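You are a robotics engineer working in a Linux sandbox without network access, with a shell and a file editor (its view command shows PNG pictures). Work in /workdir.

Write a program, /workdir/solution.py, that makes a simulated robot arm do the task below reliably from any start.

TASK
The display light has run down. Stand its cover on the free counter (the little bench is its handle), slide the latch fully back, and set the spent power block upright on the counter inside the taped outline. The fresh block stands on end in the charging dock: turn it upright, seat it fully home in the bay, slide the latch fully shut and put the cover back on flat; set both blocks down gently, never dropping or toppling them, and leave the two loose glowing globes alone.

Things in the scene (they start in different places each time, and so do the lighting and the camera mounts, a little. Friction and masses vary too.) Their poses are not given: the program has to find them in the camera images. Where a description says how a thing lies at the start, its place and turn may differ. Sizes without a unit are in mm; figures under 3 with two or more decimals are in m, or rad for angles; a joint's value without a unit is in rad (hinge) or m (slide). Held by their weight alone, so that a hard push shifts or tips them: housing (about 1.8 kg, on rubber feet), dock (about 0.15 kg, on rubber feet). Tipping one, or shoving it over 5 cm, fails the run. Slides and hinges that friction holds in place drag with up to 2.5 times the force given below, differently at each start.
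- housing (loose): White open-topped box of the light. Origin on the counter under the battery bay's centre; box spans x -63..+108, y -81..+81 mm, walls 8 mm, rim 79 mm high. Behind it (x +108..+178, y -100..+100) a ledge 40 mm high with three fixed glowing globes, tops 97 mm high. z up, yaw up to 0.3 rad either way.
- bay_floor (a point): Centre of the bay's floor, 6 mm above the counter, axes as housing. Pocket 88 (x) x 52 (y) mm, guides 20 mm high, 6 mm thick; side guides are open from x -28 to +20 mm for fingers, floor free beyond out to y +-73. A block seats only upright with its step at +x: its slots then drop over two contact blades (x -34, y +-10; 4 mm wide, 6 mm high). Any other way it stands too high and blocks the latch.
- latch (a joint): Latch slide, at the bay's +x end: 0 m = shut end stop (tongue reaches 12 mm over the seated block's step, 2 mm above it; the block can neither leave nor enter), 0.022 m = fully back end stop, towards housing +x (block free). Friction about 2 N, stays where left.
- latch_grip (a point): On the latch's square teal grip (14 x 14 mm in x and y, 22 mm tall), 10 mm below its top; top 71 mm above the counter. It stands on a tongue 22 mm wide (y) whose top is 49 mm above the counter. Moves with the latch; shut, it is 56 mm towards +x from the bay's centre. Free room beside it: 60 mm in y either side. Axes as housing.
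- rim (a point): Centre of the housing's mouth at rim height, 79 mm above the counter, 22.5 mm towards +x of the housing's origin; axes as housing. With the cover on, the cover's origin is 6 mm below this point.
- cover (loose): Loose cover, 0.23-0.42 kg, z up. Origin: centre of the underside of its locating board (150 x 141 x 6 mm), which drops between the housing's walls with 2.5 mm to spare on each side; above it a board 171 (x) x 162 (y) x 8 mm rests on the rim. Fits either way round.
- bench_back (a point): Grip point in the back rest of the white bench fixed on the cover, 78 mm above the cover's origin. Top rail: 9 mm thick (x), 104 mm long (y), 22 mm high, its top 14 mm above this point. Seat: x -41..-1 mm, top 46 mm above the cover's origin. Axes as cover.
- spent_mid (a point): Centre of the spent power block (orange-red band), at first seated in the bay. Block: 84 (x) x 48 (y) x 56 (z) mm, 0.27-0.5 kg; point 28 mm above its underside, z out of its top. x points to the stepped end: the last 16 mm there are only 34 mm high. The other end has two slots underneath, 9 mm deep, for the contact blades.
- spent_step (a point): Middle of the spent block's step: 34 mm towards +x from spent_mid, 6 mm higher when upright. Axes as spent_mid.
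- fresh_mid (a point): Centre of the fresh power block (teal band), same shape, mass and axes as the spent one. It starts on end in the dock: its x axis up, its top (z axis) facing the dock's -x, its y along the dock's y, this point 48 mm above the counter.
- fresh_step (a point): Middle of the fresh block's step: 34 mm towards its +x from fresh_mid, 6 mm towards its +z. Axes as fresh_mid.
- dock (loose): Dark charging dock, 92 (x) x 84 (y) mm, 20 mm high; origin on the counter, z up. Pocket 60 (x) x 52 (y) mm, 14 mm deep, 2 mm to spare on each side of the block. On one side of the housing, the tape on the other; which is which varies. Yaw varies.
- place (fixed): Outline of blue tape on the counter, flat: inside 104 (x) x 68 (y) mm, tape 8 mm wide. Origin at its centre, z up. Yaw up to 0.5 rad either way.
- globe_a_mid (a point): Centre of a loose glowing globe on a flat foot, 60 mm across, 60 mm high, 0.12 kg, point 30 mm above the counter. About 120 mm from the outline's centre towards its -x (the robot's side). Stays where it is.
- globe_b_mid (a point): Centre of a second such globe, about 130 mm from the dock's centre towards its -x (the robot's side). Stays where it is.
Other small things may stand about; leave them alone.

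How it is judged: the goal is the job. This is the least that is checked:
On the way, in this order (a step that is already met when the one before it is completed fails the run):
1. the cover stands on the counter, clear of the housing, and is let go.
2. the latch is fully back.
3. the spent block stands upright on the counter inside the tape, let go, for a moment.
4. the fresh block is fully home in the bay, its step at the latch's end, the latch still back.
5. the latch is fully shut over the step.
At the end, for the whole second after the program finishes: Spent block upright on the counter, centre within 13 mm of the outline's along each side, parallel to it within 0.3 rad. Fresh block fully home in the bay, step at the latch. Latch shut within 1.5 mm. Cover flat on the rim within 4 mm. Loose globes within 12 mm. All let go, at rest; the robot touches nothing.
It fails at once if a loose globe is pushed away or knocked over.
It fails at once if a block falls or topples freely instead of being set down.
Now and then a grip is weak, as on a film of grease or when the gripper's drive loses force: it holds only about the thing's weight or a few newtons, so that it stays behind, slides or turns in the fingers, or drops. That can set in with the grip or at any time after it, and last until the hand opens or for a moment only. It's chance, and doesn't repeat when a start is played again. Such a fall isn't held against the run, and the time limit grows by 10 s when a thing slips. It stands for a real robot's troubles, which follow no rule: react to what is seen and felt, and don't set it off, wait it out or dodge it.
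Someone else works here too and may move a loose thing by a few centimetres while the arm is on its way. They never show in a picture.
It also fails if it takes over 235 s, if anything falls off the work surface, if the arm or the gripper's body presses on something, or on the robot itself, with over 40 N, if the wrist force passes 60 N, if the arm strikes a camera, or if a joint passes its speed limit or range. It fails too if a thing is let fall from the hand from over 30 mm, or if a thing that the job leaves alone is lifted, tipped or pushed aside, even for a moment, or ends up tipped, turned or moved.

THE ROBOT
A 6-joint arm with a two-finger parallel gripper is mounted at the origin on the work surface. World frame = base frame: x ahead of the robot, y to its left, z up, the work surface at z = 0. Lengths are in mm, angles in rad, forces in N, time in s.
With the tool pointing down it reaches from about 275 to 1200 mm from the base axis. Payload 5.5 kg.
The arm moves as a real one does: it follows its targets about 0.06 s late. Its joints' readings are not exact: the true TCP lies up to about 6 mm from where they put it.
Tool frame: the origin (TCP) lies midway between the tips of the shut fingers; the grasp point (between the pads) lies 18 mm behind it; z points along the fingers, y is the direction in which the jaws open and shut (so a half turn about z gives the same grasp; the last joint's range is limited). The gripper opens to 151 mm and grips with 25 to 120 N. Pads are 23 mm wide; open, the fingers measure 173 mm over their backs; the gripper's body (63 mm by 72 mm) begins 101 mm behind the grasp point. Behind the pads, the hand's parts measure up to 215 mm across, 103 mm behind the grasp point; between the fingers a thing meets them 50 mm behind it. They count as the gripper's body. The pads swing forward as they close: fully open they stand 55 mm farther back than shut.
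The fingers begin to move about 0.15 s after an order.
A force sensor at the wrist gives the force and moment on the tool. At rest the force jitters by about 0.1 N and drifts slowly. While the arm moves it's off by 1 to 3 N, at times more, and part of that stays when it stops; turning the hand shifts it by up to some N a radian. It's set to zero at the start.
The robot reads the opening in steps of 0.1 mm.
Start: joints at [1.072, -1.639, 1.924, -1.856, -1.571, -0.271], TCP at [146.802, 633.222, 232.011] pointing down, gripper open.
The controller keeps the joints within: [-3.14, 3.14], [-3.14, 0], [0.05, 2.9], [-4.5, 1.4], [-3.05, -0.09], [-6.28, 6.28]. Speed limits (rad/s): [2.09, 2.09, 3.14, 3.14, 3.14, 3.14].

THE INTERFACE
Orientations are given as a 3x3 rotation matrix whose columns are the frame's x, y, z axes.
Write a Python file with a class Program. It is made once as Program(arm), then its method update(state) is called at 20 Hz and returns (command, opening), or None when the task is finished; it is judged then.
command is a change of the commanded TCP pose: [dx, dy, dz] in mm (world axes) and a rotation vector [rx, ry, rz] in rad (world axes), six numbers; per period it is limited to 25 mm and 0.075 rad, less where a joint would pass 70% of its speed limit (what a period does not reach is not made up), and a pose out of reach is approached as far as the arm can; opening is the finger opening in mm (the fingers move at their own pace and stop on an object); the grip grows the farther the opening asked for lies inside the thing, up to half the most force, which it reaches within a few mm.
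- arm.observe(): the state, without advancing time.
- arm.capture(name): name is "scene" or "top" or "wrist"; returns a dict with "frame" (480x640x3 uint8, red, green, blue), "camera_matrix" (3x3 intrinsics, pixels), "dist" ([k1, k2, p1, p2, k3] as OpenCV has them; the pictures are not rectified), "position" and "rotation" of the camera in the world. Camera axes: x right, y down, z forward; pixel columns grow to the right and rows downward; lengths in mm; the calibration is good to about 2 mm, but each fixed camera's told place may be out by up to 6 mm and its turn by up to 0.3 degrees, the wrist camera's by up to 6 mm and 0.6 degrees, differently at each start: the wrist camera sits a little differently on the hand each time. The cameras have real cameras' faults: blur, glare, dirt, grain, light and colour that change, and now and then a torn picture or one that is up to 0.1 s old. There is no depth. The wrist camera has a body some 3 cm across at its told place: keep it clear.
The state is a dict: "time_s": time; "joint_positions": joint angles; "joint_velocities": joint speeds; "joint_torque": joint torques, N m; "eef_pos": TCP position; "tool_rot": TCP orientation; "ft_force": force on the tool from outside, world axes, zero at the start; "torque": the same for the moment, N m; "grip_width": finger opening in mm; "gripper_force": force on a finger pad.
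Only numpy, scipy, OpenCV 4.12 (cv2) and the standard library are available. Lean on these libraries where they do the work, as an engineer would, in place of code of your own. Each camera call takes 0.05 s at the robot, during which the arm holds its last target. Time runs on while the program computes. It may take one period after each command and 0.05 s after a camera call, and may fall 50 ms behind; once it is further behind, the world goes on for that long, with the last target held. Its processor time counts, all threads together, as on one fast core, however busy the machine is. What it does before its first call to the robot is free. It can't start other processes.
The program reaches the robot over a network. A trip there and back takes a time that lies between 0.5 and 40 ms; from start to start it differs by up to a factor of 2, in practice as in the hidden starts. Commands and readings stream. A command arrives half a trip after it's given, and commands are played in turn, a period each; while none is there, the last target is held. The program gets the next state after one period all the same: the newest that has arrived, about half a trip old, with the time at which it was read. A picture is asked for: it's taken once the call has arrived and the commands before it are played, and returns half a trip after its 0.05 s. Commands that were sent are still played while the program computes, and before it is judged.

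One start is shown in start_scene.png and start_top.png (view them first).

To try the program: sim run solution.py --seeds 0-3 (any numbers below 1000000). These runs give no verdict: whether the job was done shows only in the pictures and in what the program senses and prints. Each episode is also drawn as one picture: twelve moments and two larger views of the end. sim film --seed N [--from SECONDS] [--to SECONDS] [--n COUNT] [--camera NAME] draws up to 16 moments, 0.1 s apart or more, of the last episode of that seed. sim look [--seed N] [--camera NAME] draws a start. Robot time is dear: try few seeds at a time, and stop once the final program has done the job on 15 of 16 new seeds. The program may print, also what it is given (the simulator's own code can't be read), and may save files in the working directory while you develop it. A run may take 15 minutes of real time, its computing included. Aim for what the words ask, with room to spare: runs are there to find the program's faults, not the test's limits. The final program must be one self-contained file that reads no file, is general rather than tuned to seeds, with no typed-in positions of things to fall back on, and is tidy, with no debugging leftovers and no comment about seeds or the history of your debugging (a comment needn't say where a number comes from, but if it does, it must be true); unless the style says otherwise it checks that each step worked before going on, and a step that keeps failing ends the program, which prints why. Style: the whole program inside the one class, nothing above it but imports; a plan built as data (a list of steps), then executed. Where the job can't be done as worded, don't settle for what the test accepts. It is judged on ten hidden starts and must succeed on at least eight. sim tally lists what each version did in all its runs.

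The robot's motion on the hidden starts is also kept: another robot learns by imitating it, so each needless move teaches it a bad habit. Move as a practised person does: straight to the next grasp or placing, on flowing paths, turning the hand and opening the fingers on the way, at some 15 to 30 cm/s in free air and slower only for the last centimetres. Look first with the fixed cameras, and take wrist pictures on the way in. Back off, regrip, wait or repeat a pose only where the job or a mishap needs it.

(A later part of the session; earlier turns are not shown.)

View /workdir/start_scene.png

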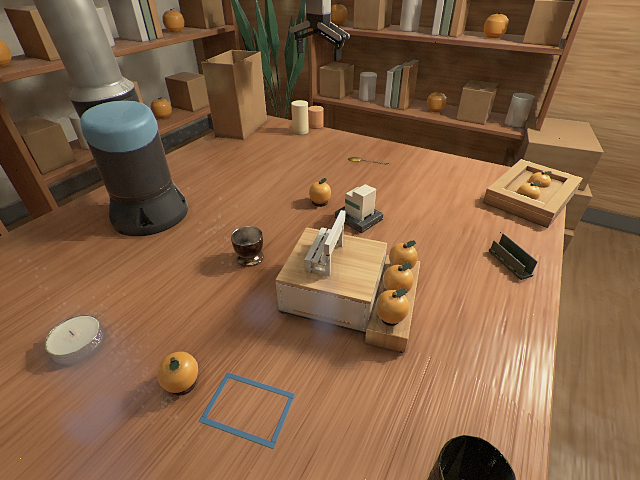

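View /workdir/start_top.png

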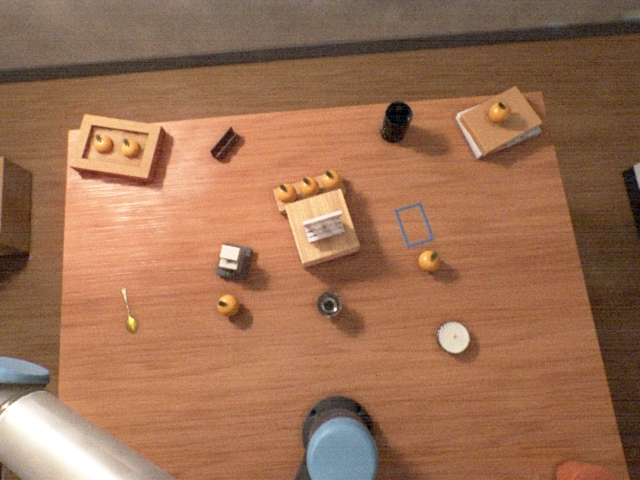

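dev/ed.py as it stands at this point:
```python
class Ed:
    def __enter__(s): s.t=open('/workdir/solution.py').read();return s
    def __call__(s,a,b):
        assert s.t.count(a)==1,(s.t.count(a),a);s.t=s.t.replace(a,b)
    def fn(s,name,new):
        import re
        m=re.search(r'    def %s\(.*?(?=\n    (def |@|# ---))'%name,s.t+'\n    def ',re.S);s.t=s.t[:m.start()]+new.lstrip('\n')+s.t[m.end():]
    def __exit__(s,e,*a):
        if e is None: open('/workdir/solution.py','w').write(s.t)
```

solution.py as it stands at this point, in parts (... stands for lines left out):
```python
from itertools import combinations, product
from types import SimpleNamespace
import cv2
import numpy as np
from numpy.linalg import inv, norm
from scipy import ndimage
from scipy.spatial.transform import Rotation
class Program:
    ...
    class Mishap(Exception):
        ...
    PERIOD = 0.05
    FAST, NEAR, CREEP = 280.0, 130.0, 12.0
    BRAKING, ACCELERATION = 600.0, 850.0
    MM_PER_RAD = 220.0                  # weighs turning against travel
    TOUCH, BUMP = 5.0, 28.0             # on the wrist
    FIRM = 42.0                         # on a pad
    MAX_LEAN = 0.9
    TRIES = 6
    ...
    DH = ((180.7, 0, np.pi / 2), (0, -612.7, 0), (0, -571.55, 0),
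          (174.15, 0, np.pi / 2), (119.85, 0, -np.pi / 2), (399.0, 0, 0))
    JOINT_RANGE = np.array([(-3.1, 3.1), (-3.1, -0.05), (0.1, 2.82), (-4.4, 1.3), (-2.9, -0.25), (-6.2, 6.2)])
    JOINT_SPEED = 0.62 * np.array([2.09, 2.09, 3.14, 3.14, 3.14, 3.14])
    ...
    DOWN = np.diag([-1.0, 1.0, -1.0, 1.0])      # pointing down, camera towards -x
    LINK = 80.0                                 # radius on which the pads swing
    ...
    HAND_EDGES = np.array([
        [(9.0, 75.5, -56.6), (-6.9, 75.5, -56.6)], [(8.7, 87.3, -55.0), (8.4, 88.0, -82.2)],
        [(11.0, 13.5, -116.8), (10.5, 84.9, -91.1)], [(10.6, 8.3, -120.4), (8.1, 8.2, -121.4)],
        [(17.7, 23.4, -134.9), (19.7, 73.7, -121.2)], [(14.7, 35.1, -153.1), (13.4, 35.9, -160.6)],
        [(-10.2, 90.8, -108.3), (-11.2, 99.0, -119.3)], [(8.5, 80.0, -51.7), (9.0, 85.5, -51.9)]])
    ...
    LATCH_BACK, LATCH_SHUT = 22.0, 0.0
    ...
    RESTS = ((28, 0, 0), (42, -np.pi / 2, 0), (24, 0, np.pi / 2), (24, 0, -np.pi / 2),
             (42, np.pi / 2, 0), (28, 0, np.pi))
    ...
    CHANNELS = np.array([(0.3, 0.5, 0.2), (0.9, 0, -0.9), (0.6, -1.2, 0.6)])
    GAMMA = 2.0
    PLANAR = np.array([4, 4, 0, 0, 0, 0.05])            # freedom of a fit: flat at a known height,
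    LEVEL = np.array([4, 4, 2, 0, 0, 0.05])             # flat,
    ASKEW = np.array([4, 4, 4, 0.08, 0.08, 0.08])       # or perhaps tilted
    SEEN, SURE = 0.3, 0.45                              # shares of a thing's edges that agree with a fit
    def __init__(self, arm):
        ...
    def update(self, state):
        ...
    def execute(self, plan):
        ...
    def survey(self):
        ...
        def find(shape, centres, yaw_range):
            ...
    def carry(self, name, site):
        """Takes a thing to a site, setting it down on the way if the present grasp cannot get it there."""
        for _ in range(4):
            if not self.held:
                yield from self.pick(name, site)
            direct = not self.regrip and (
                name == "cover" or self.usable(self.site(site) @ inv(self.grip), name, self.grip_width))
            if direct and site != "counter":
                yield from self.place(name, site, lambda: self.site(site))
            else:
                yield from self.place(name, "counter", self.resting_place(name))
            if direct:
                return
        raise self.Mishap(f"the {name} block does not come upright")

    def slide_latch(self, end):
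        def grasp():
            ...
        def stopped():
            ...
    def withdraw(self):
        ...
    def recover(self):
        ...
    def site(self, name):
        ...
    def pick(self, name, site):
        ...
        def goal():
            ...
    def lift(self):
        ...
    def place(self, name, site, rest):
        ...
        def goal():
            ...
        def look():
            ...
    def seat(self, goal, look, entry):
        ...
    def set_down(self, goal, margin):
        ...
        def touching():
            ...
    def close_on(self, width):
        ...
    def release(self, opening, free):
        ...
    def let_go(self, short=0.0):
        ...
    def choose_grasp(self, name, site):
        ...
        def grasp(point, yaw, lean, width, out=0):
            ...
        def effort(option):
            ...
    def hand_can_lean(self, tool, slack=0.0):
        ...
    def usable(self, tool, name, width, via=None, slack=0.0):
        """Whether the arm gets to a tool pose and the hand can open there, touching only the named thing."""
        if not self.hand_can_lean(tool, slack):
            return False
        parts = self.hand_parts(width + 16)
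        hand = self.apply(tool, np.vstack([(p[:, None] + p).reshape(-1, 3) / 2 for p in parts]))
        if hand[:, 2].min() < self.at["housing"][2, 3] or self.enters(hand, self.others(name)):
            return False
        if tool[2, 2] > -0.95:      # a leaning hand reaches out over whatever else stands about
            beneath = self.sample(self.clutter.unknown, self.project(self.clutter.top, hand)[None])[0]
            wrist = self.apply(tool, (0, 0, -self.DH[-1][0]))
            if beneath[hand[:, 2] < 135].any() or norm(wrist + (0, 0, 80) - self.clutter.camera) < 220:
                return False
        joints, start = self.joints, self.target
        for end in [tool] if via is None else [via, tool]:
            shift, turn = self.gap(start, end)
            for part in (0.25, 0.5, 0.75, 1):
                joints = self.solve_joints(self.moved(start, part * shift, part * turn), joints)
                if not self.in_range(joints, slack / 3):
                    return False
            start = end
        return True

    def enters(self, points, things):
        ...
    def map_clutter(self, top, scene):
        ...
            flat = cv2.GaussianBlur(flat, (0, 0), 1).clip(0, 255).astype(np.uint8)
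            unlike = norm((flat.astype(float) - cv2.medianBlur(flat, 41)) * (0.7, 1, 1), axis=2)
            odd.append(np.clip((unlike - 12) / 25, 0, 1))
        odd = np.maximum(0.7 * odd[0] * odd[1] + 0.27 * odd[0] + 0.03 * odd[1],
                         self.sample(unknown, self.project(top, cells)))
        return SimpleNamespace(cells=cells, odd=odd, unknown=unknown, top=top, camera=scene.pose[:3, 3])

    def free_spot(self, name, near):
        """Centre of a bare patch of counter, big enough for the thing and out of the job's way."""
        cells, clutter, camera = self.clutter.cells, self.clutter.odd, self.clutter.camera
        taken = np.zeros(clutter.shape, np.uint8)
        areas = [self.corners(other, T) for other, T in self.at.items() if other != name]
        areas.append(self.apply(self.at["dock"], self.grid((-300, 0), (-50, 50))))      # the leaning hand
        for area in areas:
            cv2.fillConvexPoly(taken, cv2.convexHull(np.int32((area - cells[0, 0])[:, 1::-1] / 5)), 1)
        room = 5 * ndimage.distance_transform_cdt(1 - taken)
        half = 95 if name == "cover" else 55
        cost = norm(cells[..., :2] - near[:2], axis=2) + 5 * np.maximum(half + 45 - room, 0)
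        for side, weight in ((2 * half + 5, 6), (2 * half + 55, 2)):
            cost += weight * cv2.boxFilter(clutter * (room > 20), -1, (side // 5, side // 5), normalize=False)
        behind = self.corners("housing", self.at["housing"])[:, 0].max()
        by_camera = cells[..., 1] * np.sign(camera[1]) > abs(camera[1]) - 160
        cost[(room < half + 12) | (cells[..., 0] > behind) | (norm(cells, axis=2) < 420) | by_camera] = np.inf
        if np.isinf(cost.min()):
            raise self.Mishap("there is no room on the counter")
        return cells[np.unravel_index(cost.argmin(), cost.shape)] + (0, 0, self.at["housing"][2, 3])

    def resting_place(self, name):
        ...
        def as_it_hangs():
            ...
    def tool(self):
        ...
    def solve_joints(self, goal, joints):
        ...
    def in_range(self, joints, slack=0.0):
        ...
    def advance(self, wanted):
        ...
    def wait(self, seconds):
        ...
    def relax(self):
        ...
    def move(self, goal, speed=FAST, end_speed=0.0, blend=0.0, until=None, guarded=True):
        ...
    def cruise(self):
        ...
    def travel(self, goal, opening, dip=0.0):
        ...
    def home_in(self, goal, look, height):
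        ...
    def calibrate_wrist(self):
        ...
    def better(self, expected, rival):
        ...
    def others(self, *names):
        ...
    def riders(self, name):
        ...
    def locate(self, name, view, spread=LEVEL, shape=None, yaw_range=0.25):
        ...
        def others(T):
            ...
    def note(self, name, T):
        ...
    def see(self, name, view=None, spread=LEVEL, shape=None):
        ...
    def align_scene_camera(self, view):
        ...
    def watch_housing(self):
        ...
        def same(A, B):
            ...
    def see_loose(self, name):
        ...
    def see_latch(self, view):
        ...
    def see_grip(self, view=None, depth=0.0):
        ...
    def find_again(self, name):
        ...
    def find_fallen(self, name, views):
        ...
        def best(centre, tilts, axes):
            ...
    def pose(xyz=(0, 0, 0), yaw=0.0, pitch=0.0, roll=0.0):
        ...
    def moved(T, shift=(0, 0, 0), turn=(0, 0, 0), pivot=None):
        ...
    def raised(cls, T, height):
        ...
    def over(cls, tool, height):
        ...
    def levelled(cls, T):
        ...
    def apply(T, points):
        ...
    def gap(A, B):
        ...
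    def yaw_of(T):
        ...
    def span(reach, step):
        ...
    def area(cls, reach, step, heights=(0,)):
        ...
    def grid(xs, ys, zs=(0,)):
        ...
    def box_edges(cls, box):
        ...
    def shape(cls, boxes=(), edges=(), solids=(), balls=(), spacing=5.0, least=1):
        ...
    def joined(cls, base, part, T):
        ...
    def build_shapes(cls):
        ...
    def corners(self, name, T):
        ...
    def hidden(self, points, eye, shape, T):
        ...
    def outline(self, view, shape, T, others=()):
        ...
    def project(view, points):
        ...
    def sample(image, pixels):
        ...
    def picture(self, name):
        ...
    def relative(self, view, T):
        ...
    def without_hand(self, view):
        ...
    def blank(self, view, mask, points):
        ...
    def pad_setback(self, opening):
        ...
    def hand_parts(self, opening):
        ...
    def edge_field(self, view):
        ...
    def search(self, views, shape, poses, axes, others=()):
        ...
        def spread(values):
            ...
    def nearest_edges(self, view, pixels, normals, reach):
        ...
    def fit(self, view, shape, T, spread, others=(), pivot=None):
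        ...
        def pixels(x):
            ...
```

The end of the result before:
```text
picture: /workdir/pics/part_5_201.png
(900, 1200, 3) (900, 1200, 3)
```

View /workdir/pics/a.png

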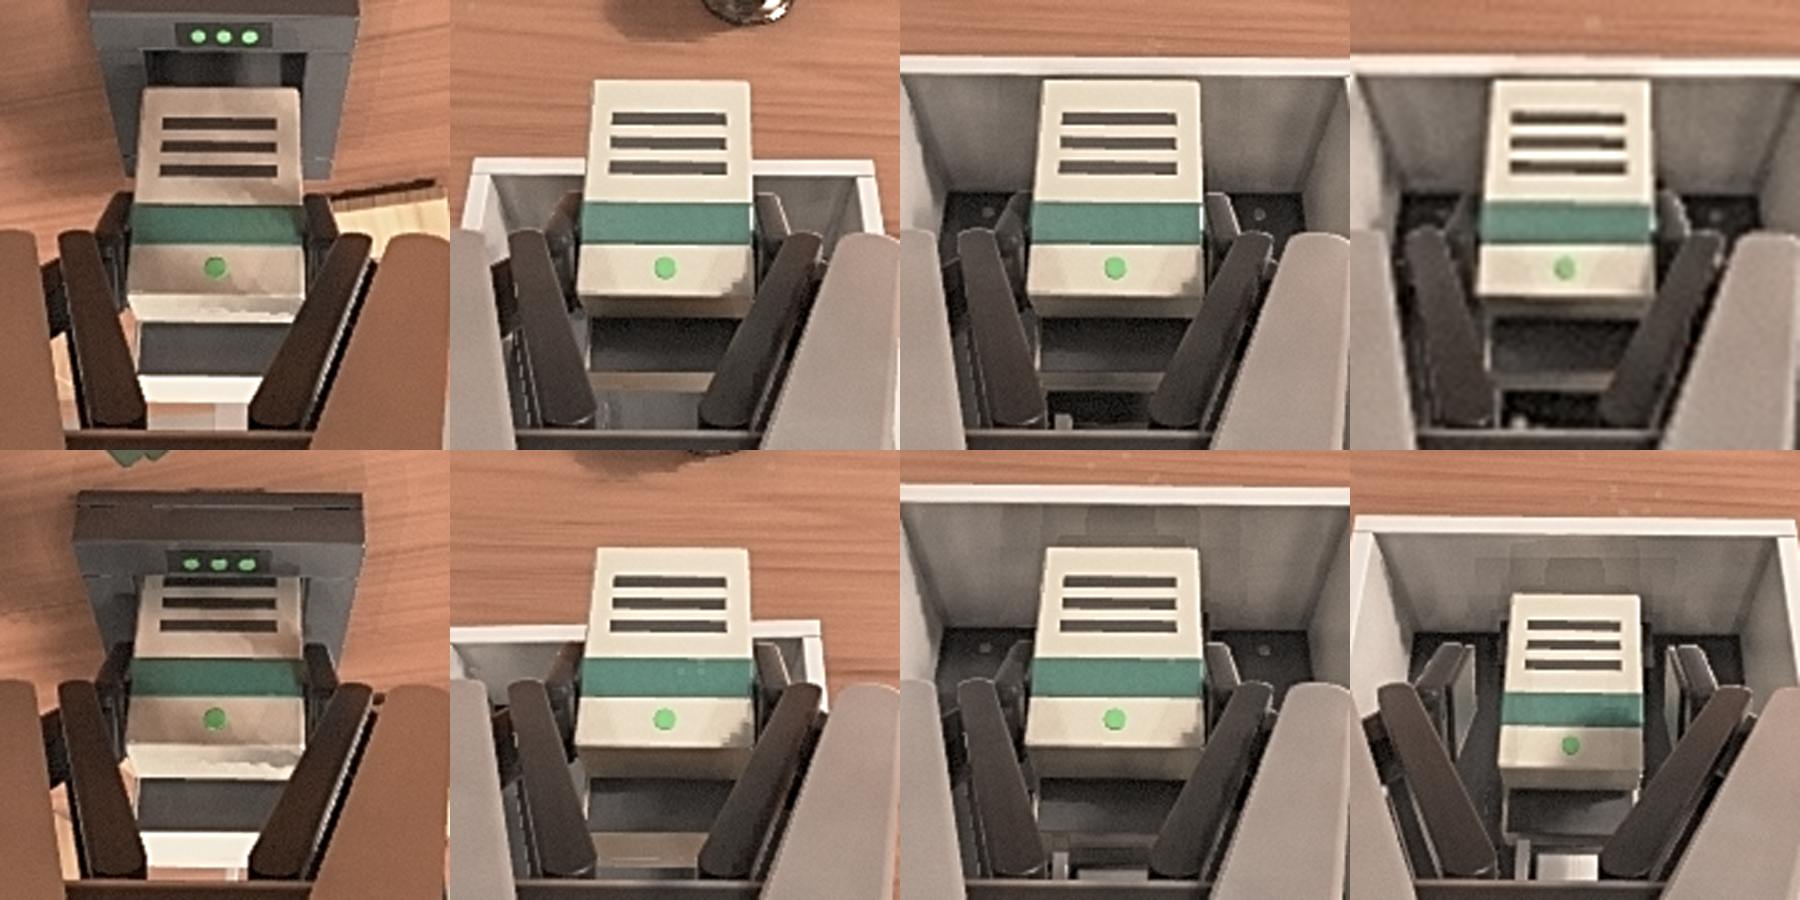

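```bash
cd /workdir/dev && python3 - <<'E'
from ed import Ed
with Ed() as e:
    e('''        plain = slip > (4 if self.held == "cover" else 8) and best.support > fit.support + 1.2
        slipped = plain or (self.faded and slip > 3)
''','''        slipped = slip > 3 if self.faded else slip > least and best.support > fit.support + 1.2
''')
    e('def see_grip(self, view=None, depth=0.0):','def see_grip(self, view=None, least=8.0, depth=0.0):')
    e('self.see_grip(view, depth=','self.see_grip(view, least=4.0, depth=')
E
cd ..; awk 'length>120' solution.py; cp solution.py dev/v_final3.py; sim run solution.py --seeds 300-303 | tee dev/final.log | grep -v drawn; sim tally | tail -1
```

```text
seed 300: ran (39.45 s, 0.42 s of it while the program computed)
  peaks (forces smoothed over 0.04 s; joint_speed as a share of its limit): {'wrist_N': 25.52, 'joint_speed': 0.56}
  printed:
    Done after 38.1 s.
seed 301: ran (39.66 s, 0.41 s of it while the program computed)
  peaks (forces smoothed over 0.04 s; joint_speed as a share of its limit): {'wrist_N': 25.18, 'joint_speed': 0.54}
  printed:
    Done after 38.4 s.
seed 302: ran (38.87 s, 0.45 s of it while the program computed)
  peaks (forces smoothed over 0.04 s; joint_speed as a share of its limit): {'wrist_N': 25.68, 'joint_speed': 0.61}
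  printed:
    Done after 37.6 s.
seed 303: ran (39.7 s, 0.45 s of it while the program computed)
  peaks (forces smoothed over 0.04 s; joint_speed as a share of its limit): {'wrist_N': 24.61, 'joint_speed': 0.62}
  printed:
    Done after 38.4 s.
4 run
version 29, solution.py as it stands: 4 runs, on seeds 300-303; peak wrist force 26 N, highest fall 1 mm, largest shift of a thing to be left alone 0 mm
```

```bash
cd /workdir; sim run solution.py --seeds 304-307 | tee -a dev/final.log | grep -v drawn; sim tally | tail -1
cat > dev/ends.py <<'E'
import sys,re,subprocess,cv2,numpy as np,glob,os
log=open('/workdir/dev/final.log').read();rows=[]
def film(s,cam,a,b,n):
    o=subprocess.run(f'sim film --seed {s} --camera {cam} --from {a:.2f} --to {b:.2f} --n {n}',shell=True,capture_output=True,text=True,cwd='/workdir').stdout
    return cv2.imread(o.split()[-1])
for s in sys.argv[1:]:
    T=float(re.search(rf'seed {s}: ran.*?Done after ([\d.]+)',log,re.S)[1])
    w=cv2.resize(film(s,'wrist',T-7.45,T-7.35,1),(640,480));sc=cv2.resize(film(s,'scene',T+.9,T+1,1),(640,480))
    f=cv2.imread(max(glob.glob(f'/workdir/pics/film_*_{s}.png'),key=os.path.getmtime))
    r=np.hstack([cv2.resize(w[60:340,200:440],(343,400)),cv2.resize(sc[170:470,110:500],(520,400)),cv2.resize(f[810:1010,740:1100],(720,400))])
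    cv2.putText(r,s,(5,25),0,.9,(255,255,0),2);rows.append(r)
cv2.imwrite('/workdir/pics/a.png',np.vstack(rows))
E
python3 dev/ends.py 300 301 302 303; cp pics/a.png pics/b.png; python3 dev/ends.py 304 305 306 307
```

View /workdir/pics/b.png

```text
seed 304: ran (49.29 s, 0.38 s of it while the program computed)
  peaks (forces smoothed over 0.04 s; joint_speed as a share of its limit): {'wrist_N': 26.86, 'joint_speed': 0.51}
  printed:
    Done after 48.0 s.
seed 305: ran (41.25 s, 0.42 s of it while the program computed)
  peaks (forces smoothed over 0.04 s; joint_speed as a share of its limit): {'wrist_N': 24.43, 'joint_speed': 0.54}
  printed:
    Done after 39.9 s.
seed 306: ran (149.38 s, 0.45 s of it while the program computed)
  peaks (forces smoothed over 0.04 s; joint_speed as a share of its limit): {'wrist_N': 25.34, 'joint_speed': 0.35}
  printed:
    42.7 s, seat the fresh block in the bay: the fresh block does not come upright
    64.0 s, seat the fresh block in the bay: the fresh block does not come upright
    85.0 s, seat the fresh block in the bay: the fresh block does not come upright
    106.0 s, seat the fresh block in the bay: the fresh block does not come upright
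    126.9 s, seat the fresh block in the bay: the fresh block does not come upright
    148.0 s, seat the fresh block in the bay: the fresh block does not come upright
    Giving up: could not seat the fresh block in the bay in 6 tries.
seed 307: ran (39.24 s, 0.44 s of it while the program computed)
  peaks (forces smoothed over 0.04 s; joint_speed as a share of its limit): {'wrist_N': 24.62, 'joint_speed': 0.62}
  printed:
    Done after 37.9 s.
4 run
version 29, solution.py as it stands: 8 runs, on seeds 300-307; peak wrist force 27 N, highest fall 1 mm, largest shift of a thing to be left alone 1 mm
```

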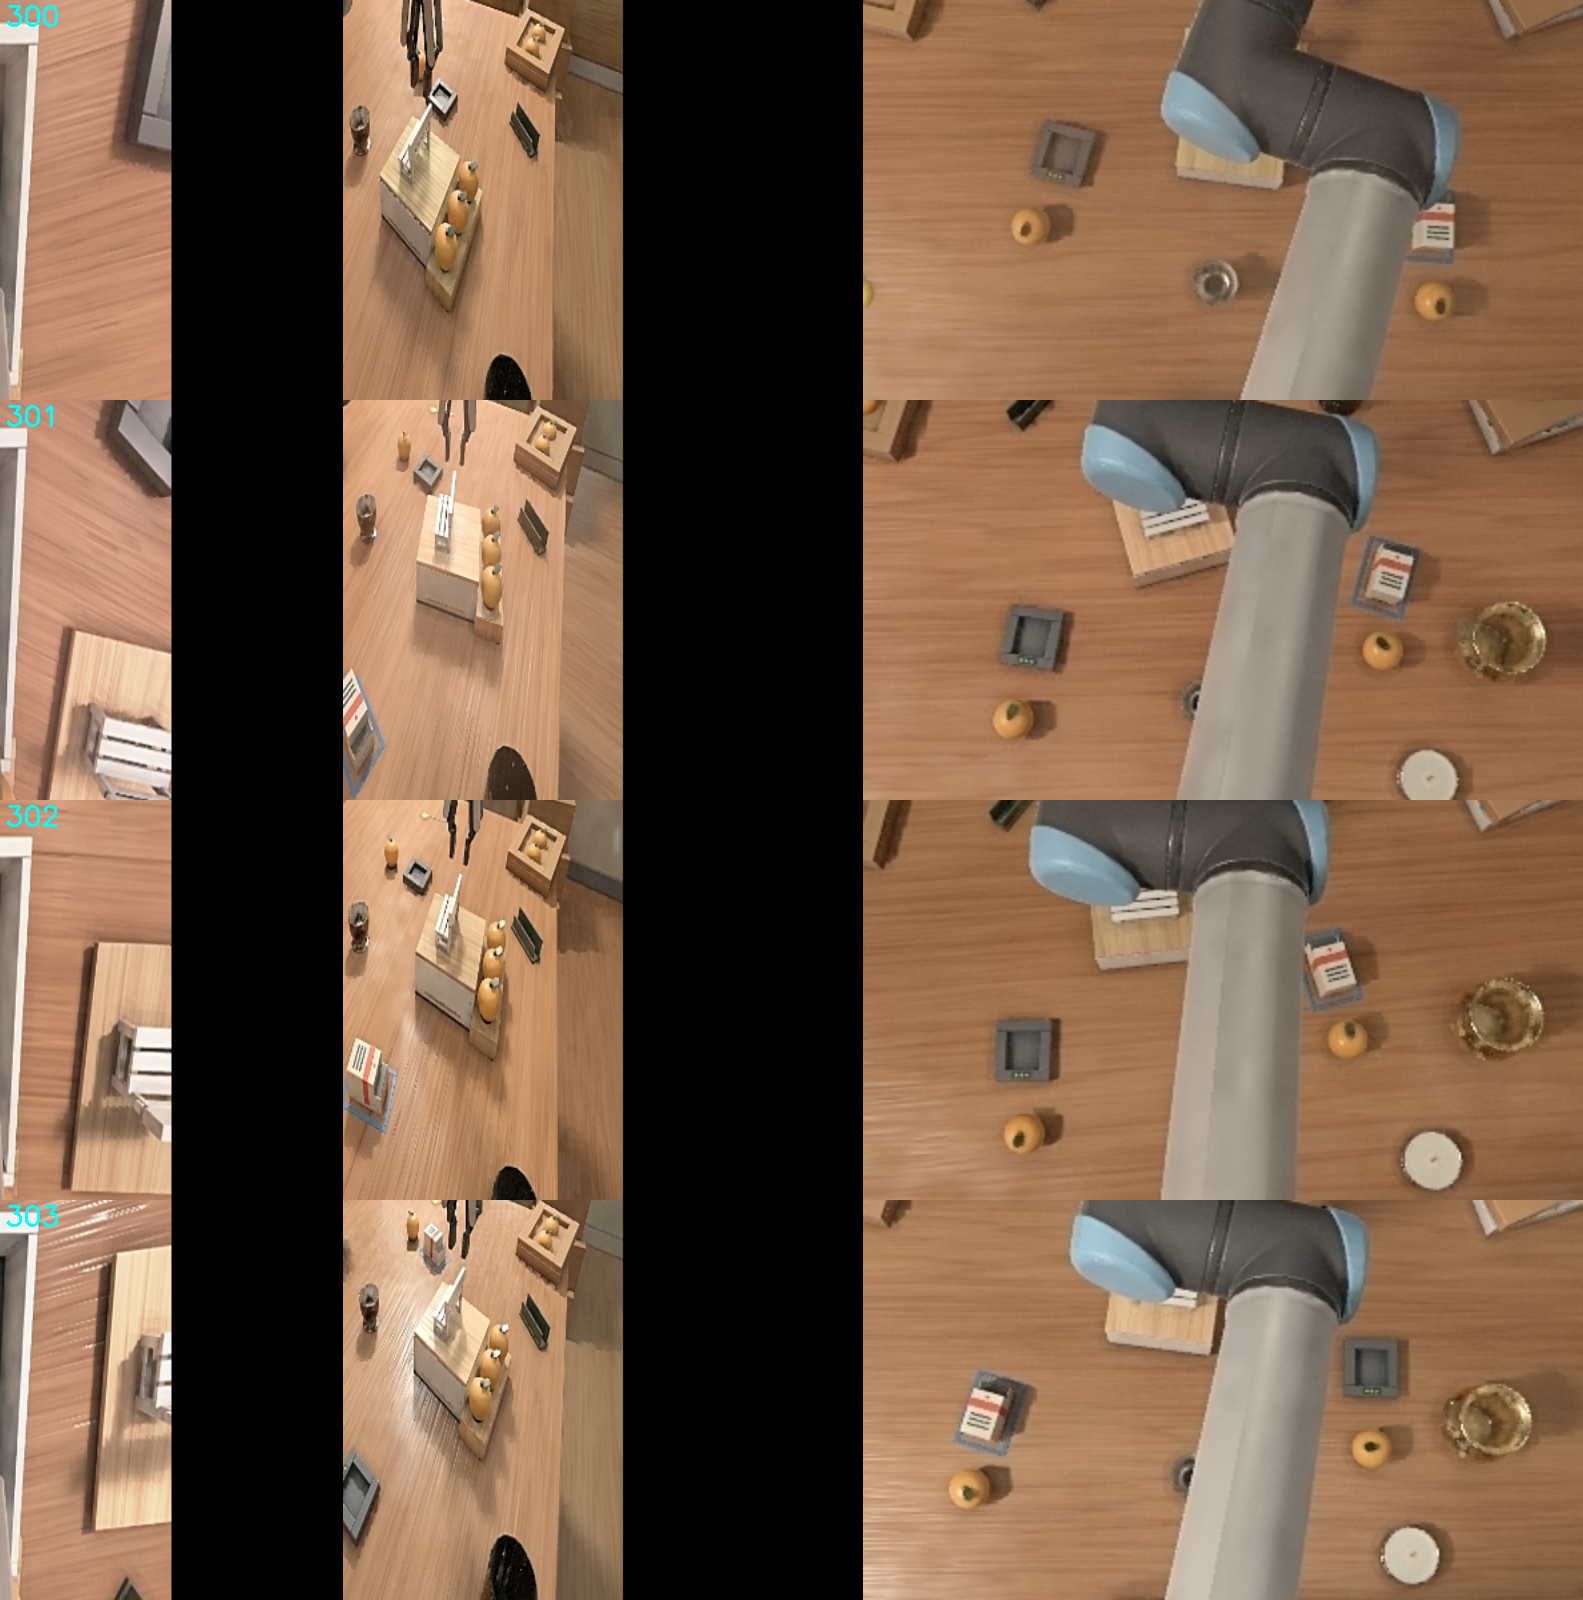

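```bash
cd /workdir; cp $(ls -t pics/film_*_306.png | head -1) pics/a.png; cat dev/off.py dev/grab.py
```

View /workdir/pics/a.png

```text
import os;os.environ['OPENBLAS_NUM_THREADS']='1'
import sys,time;sys.path.insert(0,'/workdir')
from u import *; from core import draw
from solution import *
def start(d):
    P=Program(SimpleNamespace(observe=lambda:d['st'],capture=lambda n:d[n][0]))
    t=time.process_time();P.update(d['st']);P.dt=time.process_time()-t;return P
if __name__=='__main__':
  ims=[]
  for s in range(int(sys.argv[1]),int(sys.argv[2])):
    d=load(s);sc=[];o=Program.search
    def se(self,*a): r=o(self,*a);sc.append(r[0][0]);return r
    Program.search=se;P=start(d);Program.search=o
    G,w=P.choose_grasp('cover','counter');P.held,P.grip,t0='cover',inv(G),P.target;P.target=P.at['cover']@G
    P.at['cover']=P.resting_place(*(('cover',inv(G),P.target)[:P.resting_place.__code__.co_argcount-1]))();P.at['spent']=P.site('tape');P.held=None
    for T in (P.pose((600,0,150),-1.5)@P.DOWN,P.pose((600,0,150))@P.DOWN):
        for _ in range(4): P.joints=P.solve_joints(T,P.joints)
    P.target=T;t=time.process_time();G,w=P.choose_grasp('fresh','bay');t=time.process_time()-t;q=P.joints
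    for _ in range(4): q=P.solve_joints(P.at['fresh']@G,q)
    print(s,round(P.dt,2),round(t,3),np.array(sc)[[0,2,4,6]],P.at['dock'][:2,3],round(P.yaw_of(P.at['dock']),2),'lean',round(np.degrees(np.arccos(-(P.at['fresh']@G)[2,2]))),'q3',q[2].round(2),*P.gap(P.told_mount,P.mount)[:1])
    P.grip_width=47;P.target=P.at['fresh']@G;P.joints=q;P.at['fresh']=P.at['fresh']
    im=ortho(d['top'][0],0,x0=-100,r=3.).copy()
    for n,T in P.at.items():
        c=P.corners(n,T);cv2.polylines(im,[cv2.convexHull(np.int32(np.c_[650-c[:,1],950-c[:,0]]/3))],True,(0,200,0))
    ims.append(im)
  save('a',tile(ims,4))
import numpy as np, pickle, os, time
class Program:
    def __init__(s, arm):
        s.arm=arm
    def update(s, st):
        d={'st':st}
        for n in ('scene','top','wrist'):
            d[n]=[s.arm.capture(n) for _ in range(3 if n!='wrist' else 1)]
        key='%08.3f'%d['scene'][0]['position'][0]
        pickle.dump(d,open('/workdir/data/g_%s.pkl'%key,'wb'))
        np.set_printoptions(precision=3,suppress=True,linewidth=200)
        print('KEY',key)
        for n in ('scene','top','wrist'):
            c=d[n][0]; print(n,np.array(c['position']),np.array(c['camera_matrix']).ravel()[[0,4,2,5]],np.array(c['dist']))
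        R=np.array(st['tool_rot']);c=d['wrist'][0]
        return None
```

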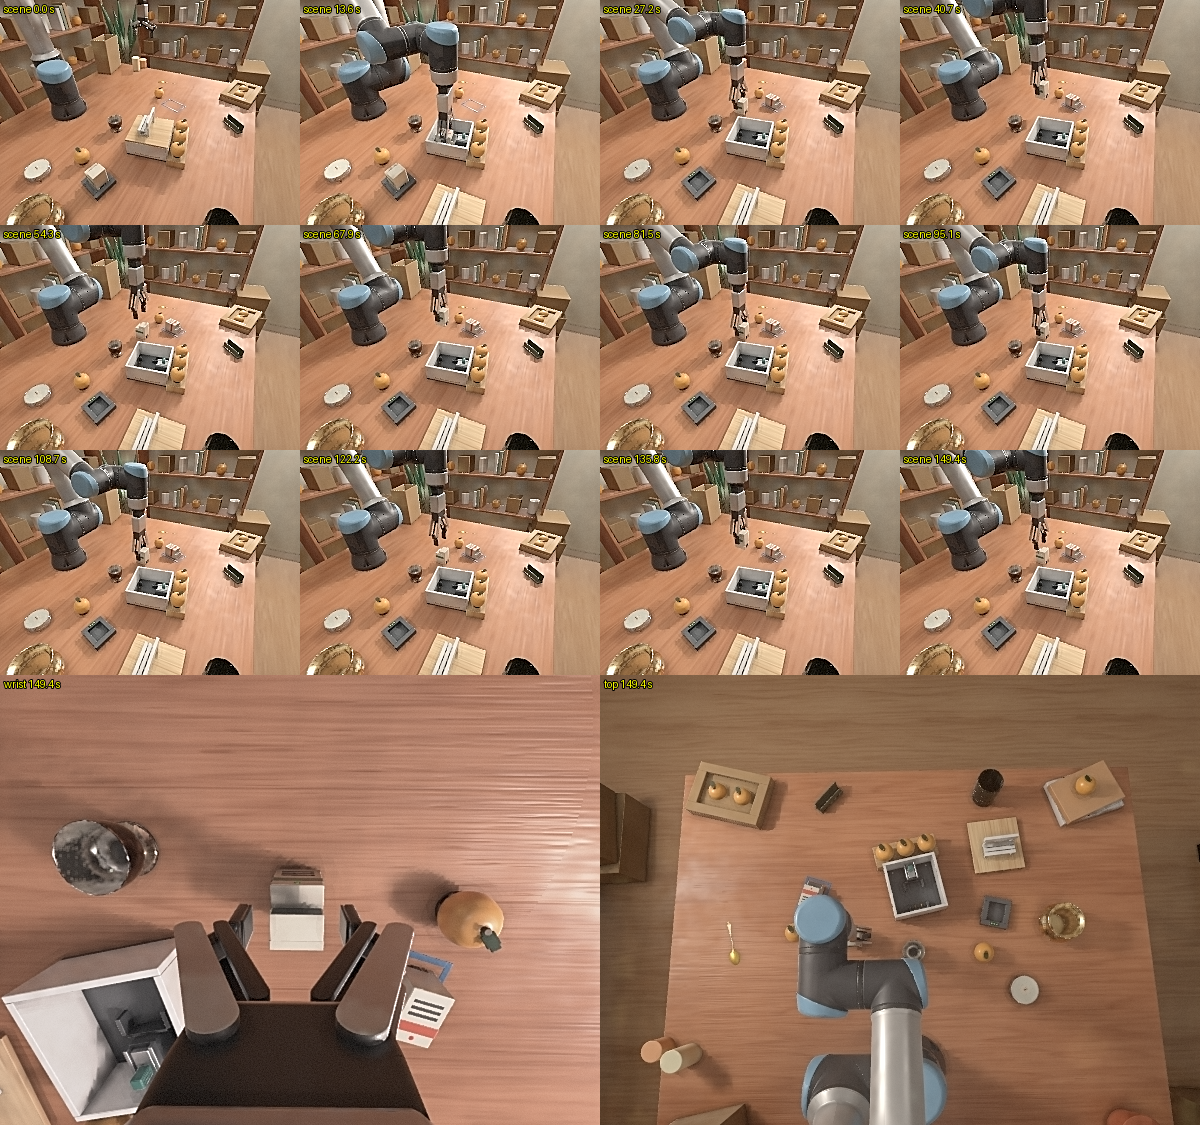

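```bash
cd /workdir/dev && python3 - <<'E'
from ed import Ed
with Ed() as e:
    e.fn('choose_grasp','''    def grasps(self, name, T):
        """Ways to hold a thing at pose T, easiest first: (the tool's pose in its frame, width between the fingers)."""
        def grasp(point, yaw, lean, width, out=0):
            reach = self.pose((0, 0, 18 + self.pad_setback(width) - out))
            return self.pose(point, yaw, lean) @ self.DOWN @ reach, width

        def effort(option):
            tool = T @ option[0]
            return abs(self.gap(self.target, tool)[1][2]) / 2 + 3 * tool[2, 2] + option[1] / 10

        if name == "cover":
            options = [grasp((0, 0, 80), yaw, lean, 9) for yaw in (-np.pi / 2, np.pi / 2) for lean in (0, -0.3, 0.3)]
        else:
            leans = [quarter * np.pi / 2 + lean for quarter in range(4) for lean in (0, 0.7, np.pi / 4, 0.87)]
            options = [grasp((1, 0, 11), yaw, lean, 48) for yaw in (0, np.pi) for lean in leans]
            options += [grasp((1, 0, 11), yaw, 0, 48, 10) for yaw in (0, np.pi)]    # shallow, for beside a wall
            options += [grasp((0, 0, -6), yaw, lean, 84, 10) for yaw in (-np.pi / 2, np.pi / 2) for lean in leans]
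        return sorted((option for option in options if self.hand_can_lean(T @ option[0])), key=effort)

    def choose_grasp(self, name, site):
        """A grasp that gets the thing to the site, or else the one that can set it down most nearly upright."""
        T, best, best_rank = self.at[name], None, len(self.RESTS)
        for G, width in self.grasps(name, T):
            if not self.usable(T @ G, name, width):
                continue
            if name == "cover" or self.usable(self.site(site) @ G, name, width, via=T @ G):
                return G, width
            rank = next(i for i, rest in enumerate(self.RESTS + (None,))
                        if rest is None or self.hand_can_lean(self.pose((0, 0, 0), 0, *rest[1:]) @ G))
            if rank < best_rank:
                best, best_rank = (G, width), rank
        if best is None:
            raise self.Mishap("the hand cannot get at it")
        return best
''')
    e('''    def free_spot(self, name, near):
        """Centre of a bare patch of counter, big enough for the thing and out of the job's way."""''','''    def free_spots(self, name, near):
        """Bare patches of counter, big enough for the thing and out of the job's way: (cost, centre), best first."""''')
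    e('''        if np.isinf(cost.min()):
            raise self.Mishap("there is no room on the counter")
        return cells[np.unravel_index(cost.argmin(), cost.shape)] + (0, 0, self.at["housing"][2, 3])
''','''        spots, last = [], self.at[name][:3, 3]      # not where it has just been picked up
        for _ in range(8):
            cost[norm(cells[..., :2] - last[:2], axis=2) < 60] = np.inf
            last = cells[np.unravel_index(cost.argmin(), cost.shape)] + (0, 0, self.at["housing"][2, 3])
            if cost.min() < (spots[0][0] + 300 if spots else np.inf):
                spots.append((cost.min(), last))
        if not spots:
            raise self.Mishap("there is no room on the counter")
        return spots
''')
    e.fn('resting_place','''    def resting_place(self, name, site):
        """A function giving the held thing's pose on the free counter.

        A block is stood as upright as the grip allows, if possible so that the next grasp gets it to the site."""
        tool = self.target
        spots = self.free_spots(name, tool[:3, 3] + (100, 0, 0))

        def as_it_hangs():
            T = tool @ self.grip
            return self.moved(T, spots[0][1] - (*T[:2, 3], self.corners(name, T)[:, 2].min()))

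        def leads_on(T):
            return any(self.usable(T @ G, name, width, slack=-0.06)
                       and self.usable(self.site(site) @ G, name, width, via=T @ G)
                       for G, width in self.grasps(name, T))

        rest = None
        if name == "cover":
            rest = self.pose(spots[0][1], self.yaw_of(self.at["cover"]) / 2)
        elif self.state["gripper_force"] > self.FIRM:       # a weak grip cannot turn a block
            stands = sorted(product(spots, (0, 0.8, -0.8, 1.6, -1.6, np.pi)), key=lambda s: s[0][0] + 150 * abs(s[1]))
            for (height, pitch, roll), ((_, spot), yaw) in product(self.RESTS, stands):
                T = self.pose(spot + (0, 0, height), yaw, pitch, roll)
                if self.usable(T @ inv(self.grip), name, self.grip_width):
                    if leads_on(T):
                        return lambda: T
                    rest = T if rest is None else rest
        return as_it_hangs if rest is None else lambda: rest
''')
    e('self.resting_place(name))','self.resting_place(name, site))')
E
cat > plan.py <<'E'
from off import *
import copy
rng=np.random.default_rng(0)
def goto(P,T):
    sh,tu=P.gap(P.target,T);ok=True
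    for a in np.linspace(.1,1,10): P.joints=P.solve_joints(P.moved(P.target,a*sh,a*tu),P.joints);ok&=P.in_range(P.joints,.05)
    P.target=T
    if not ok: print('  RANGE',P.joints.round(2))
ims=[];n=0;tot=0
for s in range(16):
  d=load(s);P0=start(d);print(s,'dock',P0.at['dock'][:2,3].round(),round(P0.yaw_of(P0.at['dock']),2),'housing',P0.at['housing'][:2,3].round())
  for k in range(8):
    P=copy.copy(P0);P.at=dict(P0.at);P.state=dict(P.state,gripper_force=60)
    if k:
        D=P.pose((rng.uniform(410,500),P.at['dock'][1,3]+rng.uniform(-15,15),0),rng.uniform(-.4,.4));P.note('dock',D);P.at['globe_b']=D@P.pose((-130,0,0))
    G,w=P.choose_grasp('cover','counter');P.held,P.grip='cover',inv(G);goto(P,P.at['cover']@G)
    t=time.process_time();P.at['cover']=P.resting_place('cover','counter')();tc=time.process_time()-t;P.at['spent']=P.site('tape');P.held=None
    goto(P,P.raised(P.at['tape'],100)@P.DOWN);out=[]
    for i in range(4):
        G,w=P.choose_grasp('fresh','bay');P.grip,P.grip_width=inv(G),w-1;goto(P,P.raised(P.at['fresh']@G,90));goto(P,P.at['fresh']@G);goto(P,P.raised(P.target,20))
        if P.usable(P.site('bay')@G,'fresh',w-1): goto(P,P.raised(P.target,80));goto(P,P.raised(P.site('bay')@G,100));break
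        t=time.process_time();T=P.resting_place('fresh','bay')();t=time.process_time()-t
        out.append((T[:2,3].round().tolist(),round(float(P.yaw_of(T)),1),round(norm(T[:2,3]-P.at['fresh'][:2,3])),round(t,2),round(tc,2)));P.at['fresh']=T;goto(P,P.raised(P.target,80));goto(P,P.raised(T@G,100))
    tot+=1
    if out: n+=1;last=P
    if len(out)>1 or (out and k in(0,7)): print('   ',k,out)
  P=last;im=ortho(d['top'][0],0,x0=-100,r=3.).copy()
  for nm,T in P.at.items():
        c=P.corners(nm,T);cv2.polylines(im,[cv2.convexHull(np.int32(np.c_[650-c[:,1],950-c[:,0]]/3))],True,(255,0,0) if nm=='fresh' else (0,200,0))
  ims.append(im)
print(n,tot);save('a',tile(ims,4))
E
python3 plan.py
```

View /workdir/pics/a.png

```text
0 dock [ 482. -225.] -0.14 housing [621. -27.]
    0 [([630.0, -270.0], 0.0, 155, 0.04, 0.02)]
    7 [([625.0, -270.0], 0.0, 193, 0.04, 0.02)]
1 dock [518. 291.] -0.06 housing [558. -21.]
2 dock [ 524. -282.] 0.06 housing [600. -18.]
    7 [([665.0, -305.0], 0.0, 219, 0.04, 0.02)]
3 dock [473. 312.] 0.38 housing [573. -51.]
4 dock [509. 249.] -0.16 housing [570. -30.]
  RANGE [ 0.06 -1.83  2.94 -3.36 -1.41 -0.2 ]
  RANGE [ 0.06 -1.96  2.91 -3.21 -1.41 -0.2 ]
  RANGE [ 0.06 -2.27  2.8  -2.78 -1.41 -0.2 ]
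5 dock [ 518. -273.] 0.24 housing [531.  42.]
    7 [([655.0, -260.0], 0.0, 195, 0.03, 0.01)]
6 dock [ 518. -339.] 0.2 housing [612. -24.]
    7 [([525.0, -210.0], 0.0, 141, 0.03, 0.02)]
7 dock [494. 300.] -0.08 housing [606. -18.]
    7 [([565.0, 435.0], 0.0, 191, 0.04, 0.01)]
8 dock [467. 258.] -0.0 housing [606. -27.]
9 dock [ 512. -312.] 0.16 housing [540. -24.]
10 dock [485. 282.] 0.24 housing [564.   3.]
11 dock [449. 243.] 0.14 housing [594. -36.]
    0 [([615.0, 410.0], 0.0, 235, 0.04, 0.02)]
12 dock [ 536. -219.] 0.1 housing [513.  39.]
    7 [([675.0, -210.0], 0.0, 198, 0.03, 0.01)]
13 dock [ 479. -264.] -0.04 housing [525.  78.]
14 dock [506. 264.] -0.04 housing [609.  27.]
  RANGE [-0.04 -1.6   2.95 -3.66 -1.27 -0.32]
  RANGE [-0.04 -1.76  2.93 -3.48 -1.27 -0.32]
  RANGE [-0.04 -2.17  2.83 -2.97 -1.27 -0.32]
15 dock [470. 240.] 0.12 housing [549.  15.]
    0 [([475.0, 385.0], 0.0, 145, 0.03, 0.02)]
    7 [([475.0, 380.0], 0.0, 163, 0.03, 0.02)]
39 128
```

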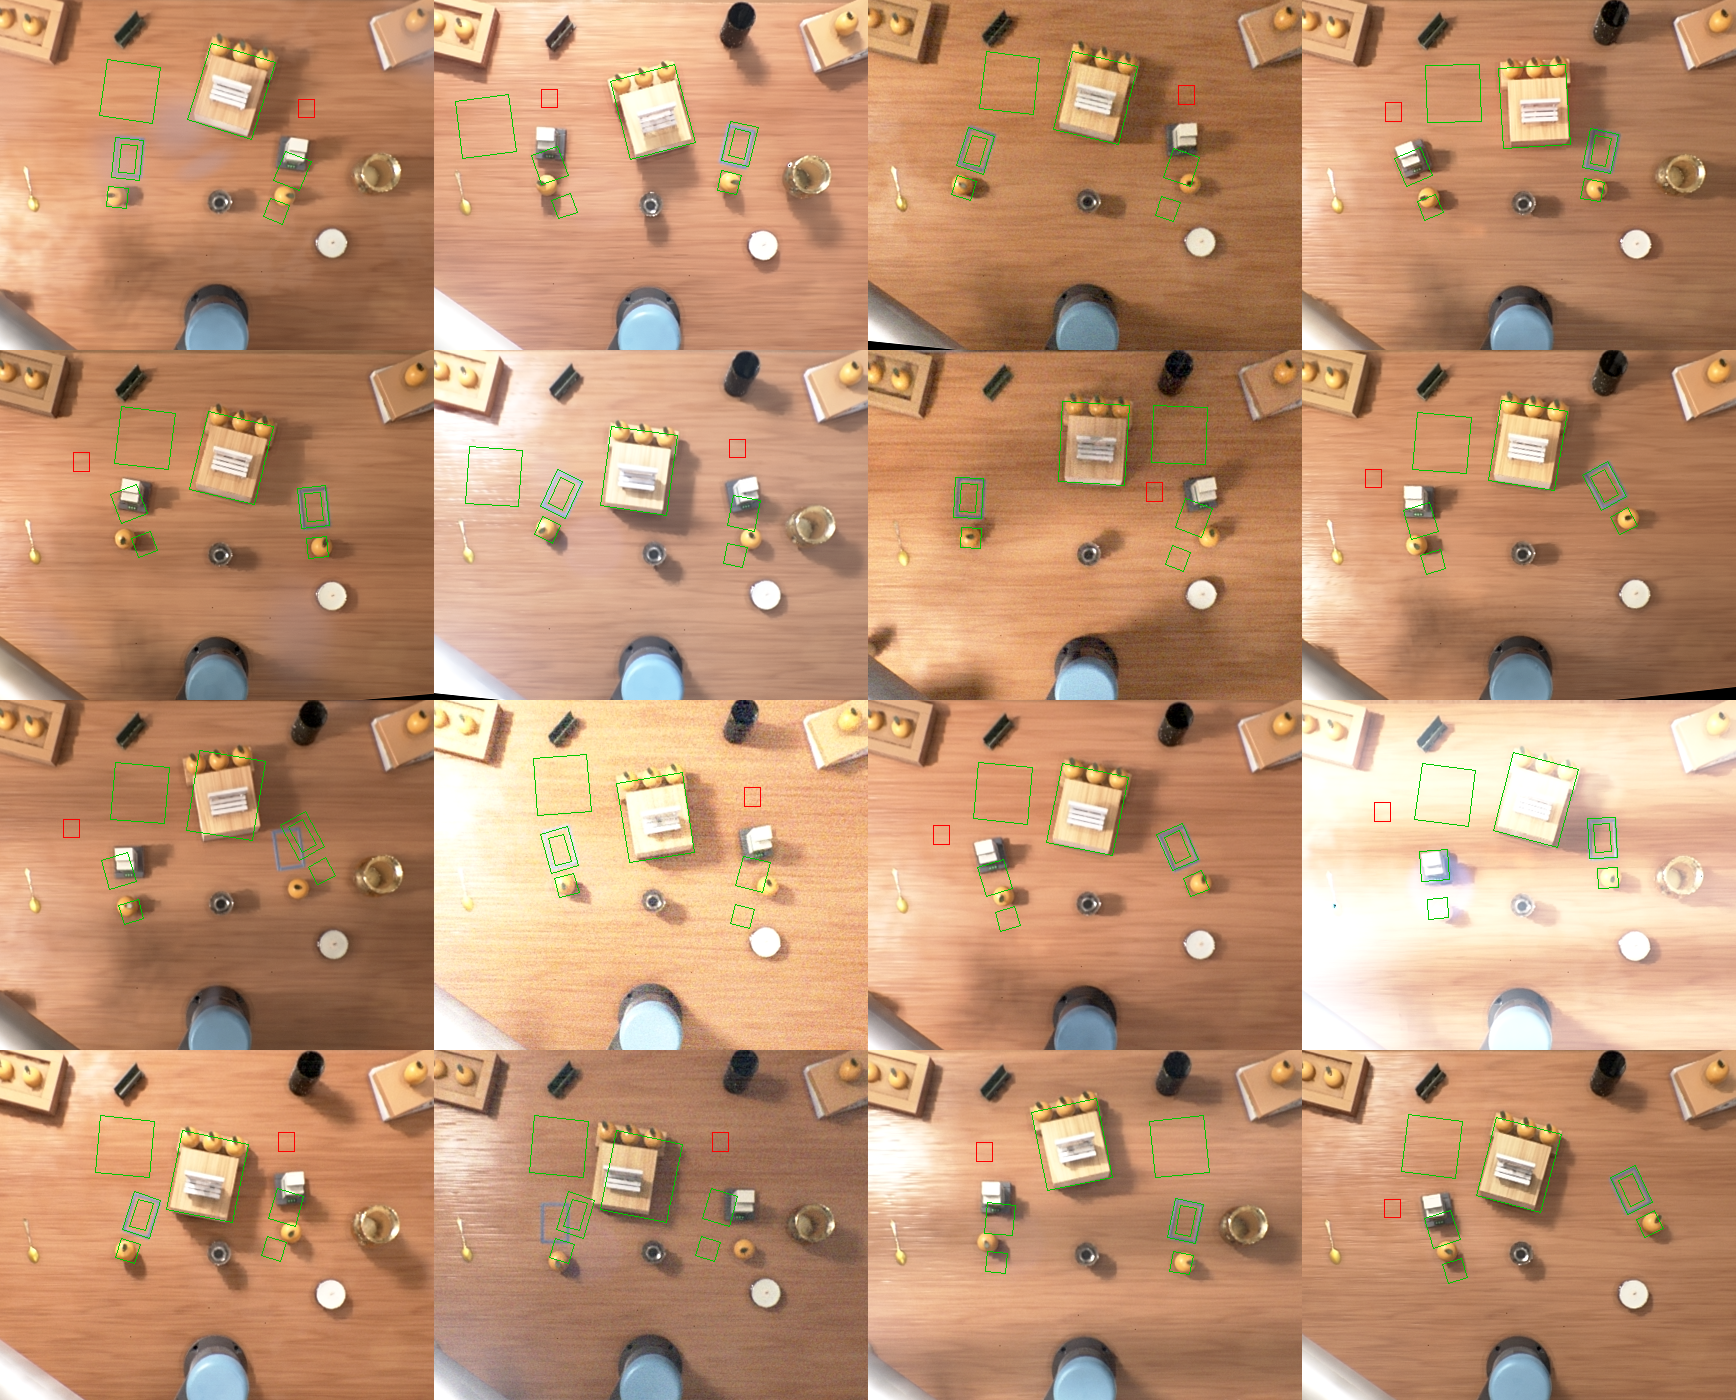

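```bash
cd /workdir/dev && sed -e "s/^        G,w=P.choose_grasp('fresh','bay');/        G,w=P.choose_grasp('fresh','bay');dbg(P,P.at['fresh']@G);/" -e "s/^ims=\[\];n=0/def dbg(P,T):\n    sh,tu=P.gap(P.target,T);q=P.joints;o=[]\n    for a in (.25,.5,.75,1,1): q=P.solve_joints(P.moved(P.target,a*sh,a*tu),q);o.append(q.round(2))\n    P.dbg=(P.at['dock'][:2,3],P.yaw_of(P.at['dock']),np.array(o))\nims=[];n=0/" -e "s/P.joints.round(2))/P.joints.round(2),*P.dbg)/" plan.py > /tmp/p2.py; PYTHONPATH=. python3 /tmp/p2.py | grep -A4 RANGE
```

```text
Traceback (most recent call last):
  File "/tmp/p2.py", line 1, in <module>
    from off import *
  File "/workdir/dev/off.py", line 3, in <module>
    from u import *; from core import draw
    ^^^^^^^^^^^^^^^
  File "/workdir/dev/u.py", line 1, in <module>
    import numpy as np, cv2, pickle
ModuleNotFoundError: No module named 'cv2'
```

```bash
cd /workdir/dev && cp /tmp/p2.py . && python3 p2.py | grep -A4 RANGE
```

```text
  RANGE [ 0.06 -1.83  2.94 -3.36 -1.41 -0.2 ] [423.39 263.18] 0.31194844457641663 [[-0.85 -1.77  2.31 -1.94 -1.38 -3.41]
 [-0.88 -1.97  2.52 -1.94 -1.14 -2.76]
 [-0.82 -2.39  2.8  -2.02 -0.95 -1.9 ]
 [ 0.63 -2.89  2.78 -2.26 -1.63 -0.1 ]
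 [ 0.04 -2.56  3.35 -2.47 -1.64 -0.13]]
  RANGE [ 0.06 -1.96  2.91 -3.21 -1.41 -0.2 ] [423.39 263.18] 0.31194844457641663 [[-0.85 -1.77  2.31 -1.94 -1.38 -3.41]
 [-0.88 -1.97  2.52 -1.94 -1.14 -2.76]
 [-0.82 -2.39  2.8  -2.02 -0.95 -1.9 ]
 [ 0.63 -2.89  2.78 -2.26 -1.63 -0.1 ]
 [ 0.04 -2.56  3.35 -2.47 -1.64 -0.13]]
  RANGE [ 0.06 -2.27  2.8  -2.78 -1.41 -0.2 ] [423.39 263.18] 0.31194844457641663 [[-0.85 -1.77  2.31 -1.94 -1.38 -3.41]
 [-0.88 -1.97  2.52 -1.94 -1.14 -2.76]
 [-0.82 -2.39  2.8  -2.02 -0.95 -1.9 ]
 [ 0.63 -2.89  2.78 -2.26 -1.63 -0.1 ]
 [ 0.04 -2.56  3.35 -2.47 -1.64 -0.13]]
--
  RANGE [-0.04 -1.6   2.95 -3.66 -1.27 -0.32] [457.89 273.4 ] 0.39760823445799337 [[-0.9  -1.82  2.34 -1.93 -1.38 -3.26]
 [-0.91 -1.98  2.53 -1.92 -1.13 -2.68]
 [-0.82 -2.3   2.8  -2.09 -0.9  -1.89]
 [ 0.65 -2.14  2.82 -3.09 -1.41 -0.09]
 [ 0.03 -1.41  2.94 -3.87 -1.32 -0.26]]
  RANGE [-0.04 -1.76  2.93 -3.48 -1.27 -0.32] [457.89 273.4 ] 0.39760823445799337 [[-0.9  -1.82  2.34 -1.93 -1.38 -3.26]
 [-0.91 -1.98  2.53 -1.92 -1.13 -2.68]
 [-0.82 -2.3   2.8  -2.09 -0.9  -1.89]
 [ 0.65 -2.14  2.82 -3.09 -1.41 -0.09]
 [ 0.03 -1.41  2.94 -3.87 -1.32 -0.26]]
  RANGE [-0.04 -2.17  2.83 -2.97 -1.27 -0.32] [457.89 273.4 ] 0.39760823445799337 [[-0.9  -1.82  2.34 -1.93 -1.38 -3.26]
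 [-0.91 -1.98  2.53 -1.92 -1.13 -2.68]
 [-0.82 -2.3   2.8  -2.09 -0.9  -1.89]
 [ 0.65 -2.14  2.82 -3.09 -1.41 -0.09]
 [ 0.03 -1.41  2.94 -3.87 -1.32 -0.26]]
```

```bash
cd /workdir/dev && rm p2.py; python3 - <<'E'
from ed import Ed
with Ed() as e:
    e('''            for part in (0.25, 0.5, 0.75, 1):
                joints = self.solve_joints(self.moved(start, part * shift, part * turn), joints)
                if not self.in_range(joints, slack / 3):
''','''            for part in np.arange(1, 9) / 8:
                before, joints = joints, self.solve_joints(self.moved(start, part * shift, part * turn), joints)
                singular = np.abs(joints - before)[:5].max() > 0.6
                if singular or not self.in_range(joints, slack / 3):
''')
E
python3 plan.py | grep -v dock; sed -i 's/default_rng(0)/default_rng(1)/;s/range(8)/range(30)/' plan.py; python3 plan.py | grep -E 'RANGE|\), \(|^[0-9]+ [0-9]+$'; cd ..; awk 'length>120' solution.py; sim run solution.py --seeds 306
```

```text
    0 [([630.0, -270.0], 0.0, 155, 0.04, 0.02)]
    7 [([625.0, -270.0], 0.0, 193, 0.04, 0.02)]
    7 [([665.0, -305.0], 0.0, 219, 0.05, 0.02)]
    7 [([655.0, -260.0], 0.0, 195, 0.04, 0.02)]
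    7 [([525.0, -210.0], 0.0, 141, 0.04, 0.01)]
    7 [([565.0, 435.0], 0.0, 191, 0.05, 0.01)]
    7 [([550.0, 440.0], -0.0, 199, 3.2, 0.02)]
    7 [([570.0, 430.0], 0.0, 183, 0.05, 0.02)]
    0 [([615.0, 410.0], 0.0, 235, 0.05, 0.02)]
    7 [([675.0, -210.0], 0.0, 198, 0.04, 0.02)]
    7 [([620.0, -260.0], 0.0, 203, 0.05, 0.02)]
    7 [([645.0, 295.0], 0.0, 170, 0.04, 0.02)]
    0 [([475.0, 385.0], 0.0, 145, 0.05, 0.02)]
    7 [([475.0, 380.0], 0.0, 163, 0.05, 0.02)]
46 128
178 480
seed 306: ran (47.66 s, 0.42 s of it while the program computed)
  peaks (forces smoothed over 0.04 s; joint_speed as a share of its limit): {'wrist_N': 25.28, 'joint_speed': 0.62}
  printed:
    Done after 46.4 s.
seed 306 drawn, picture: /workdir/pics/film_75_306.png
1 run
```

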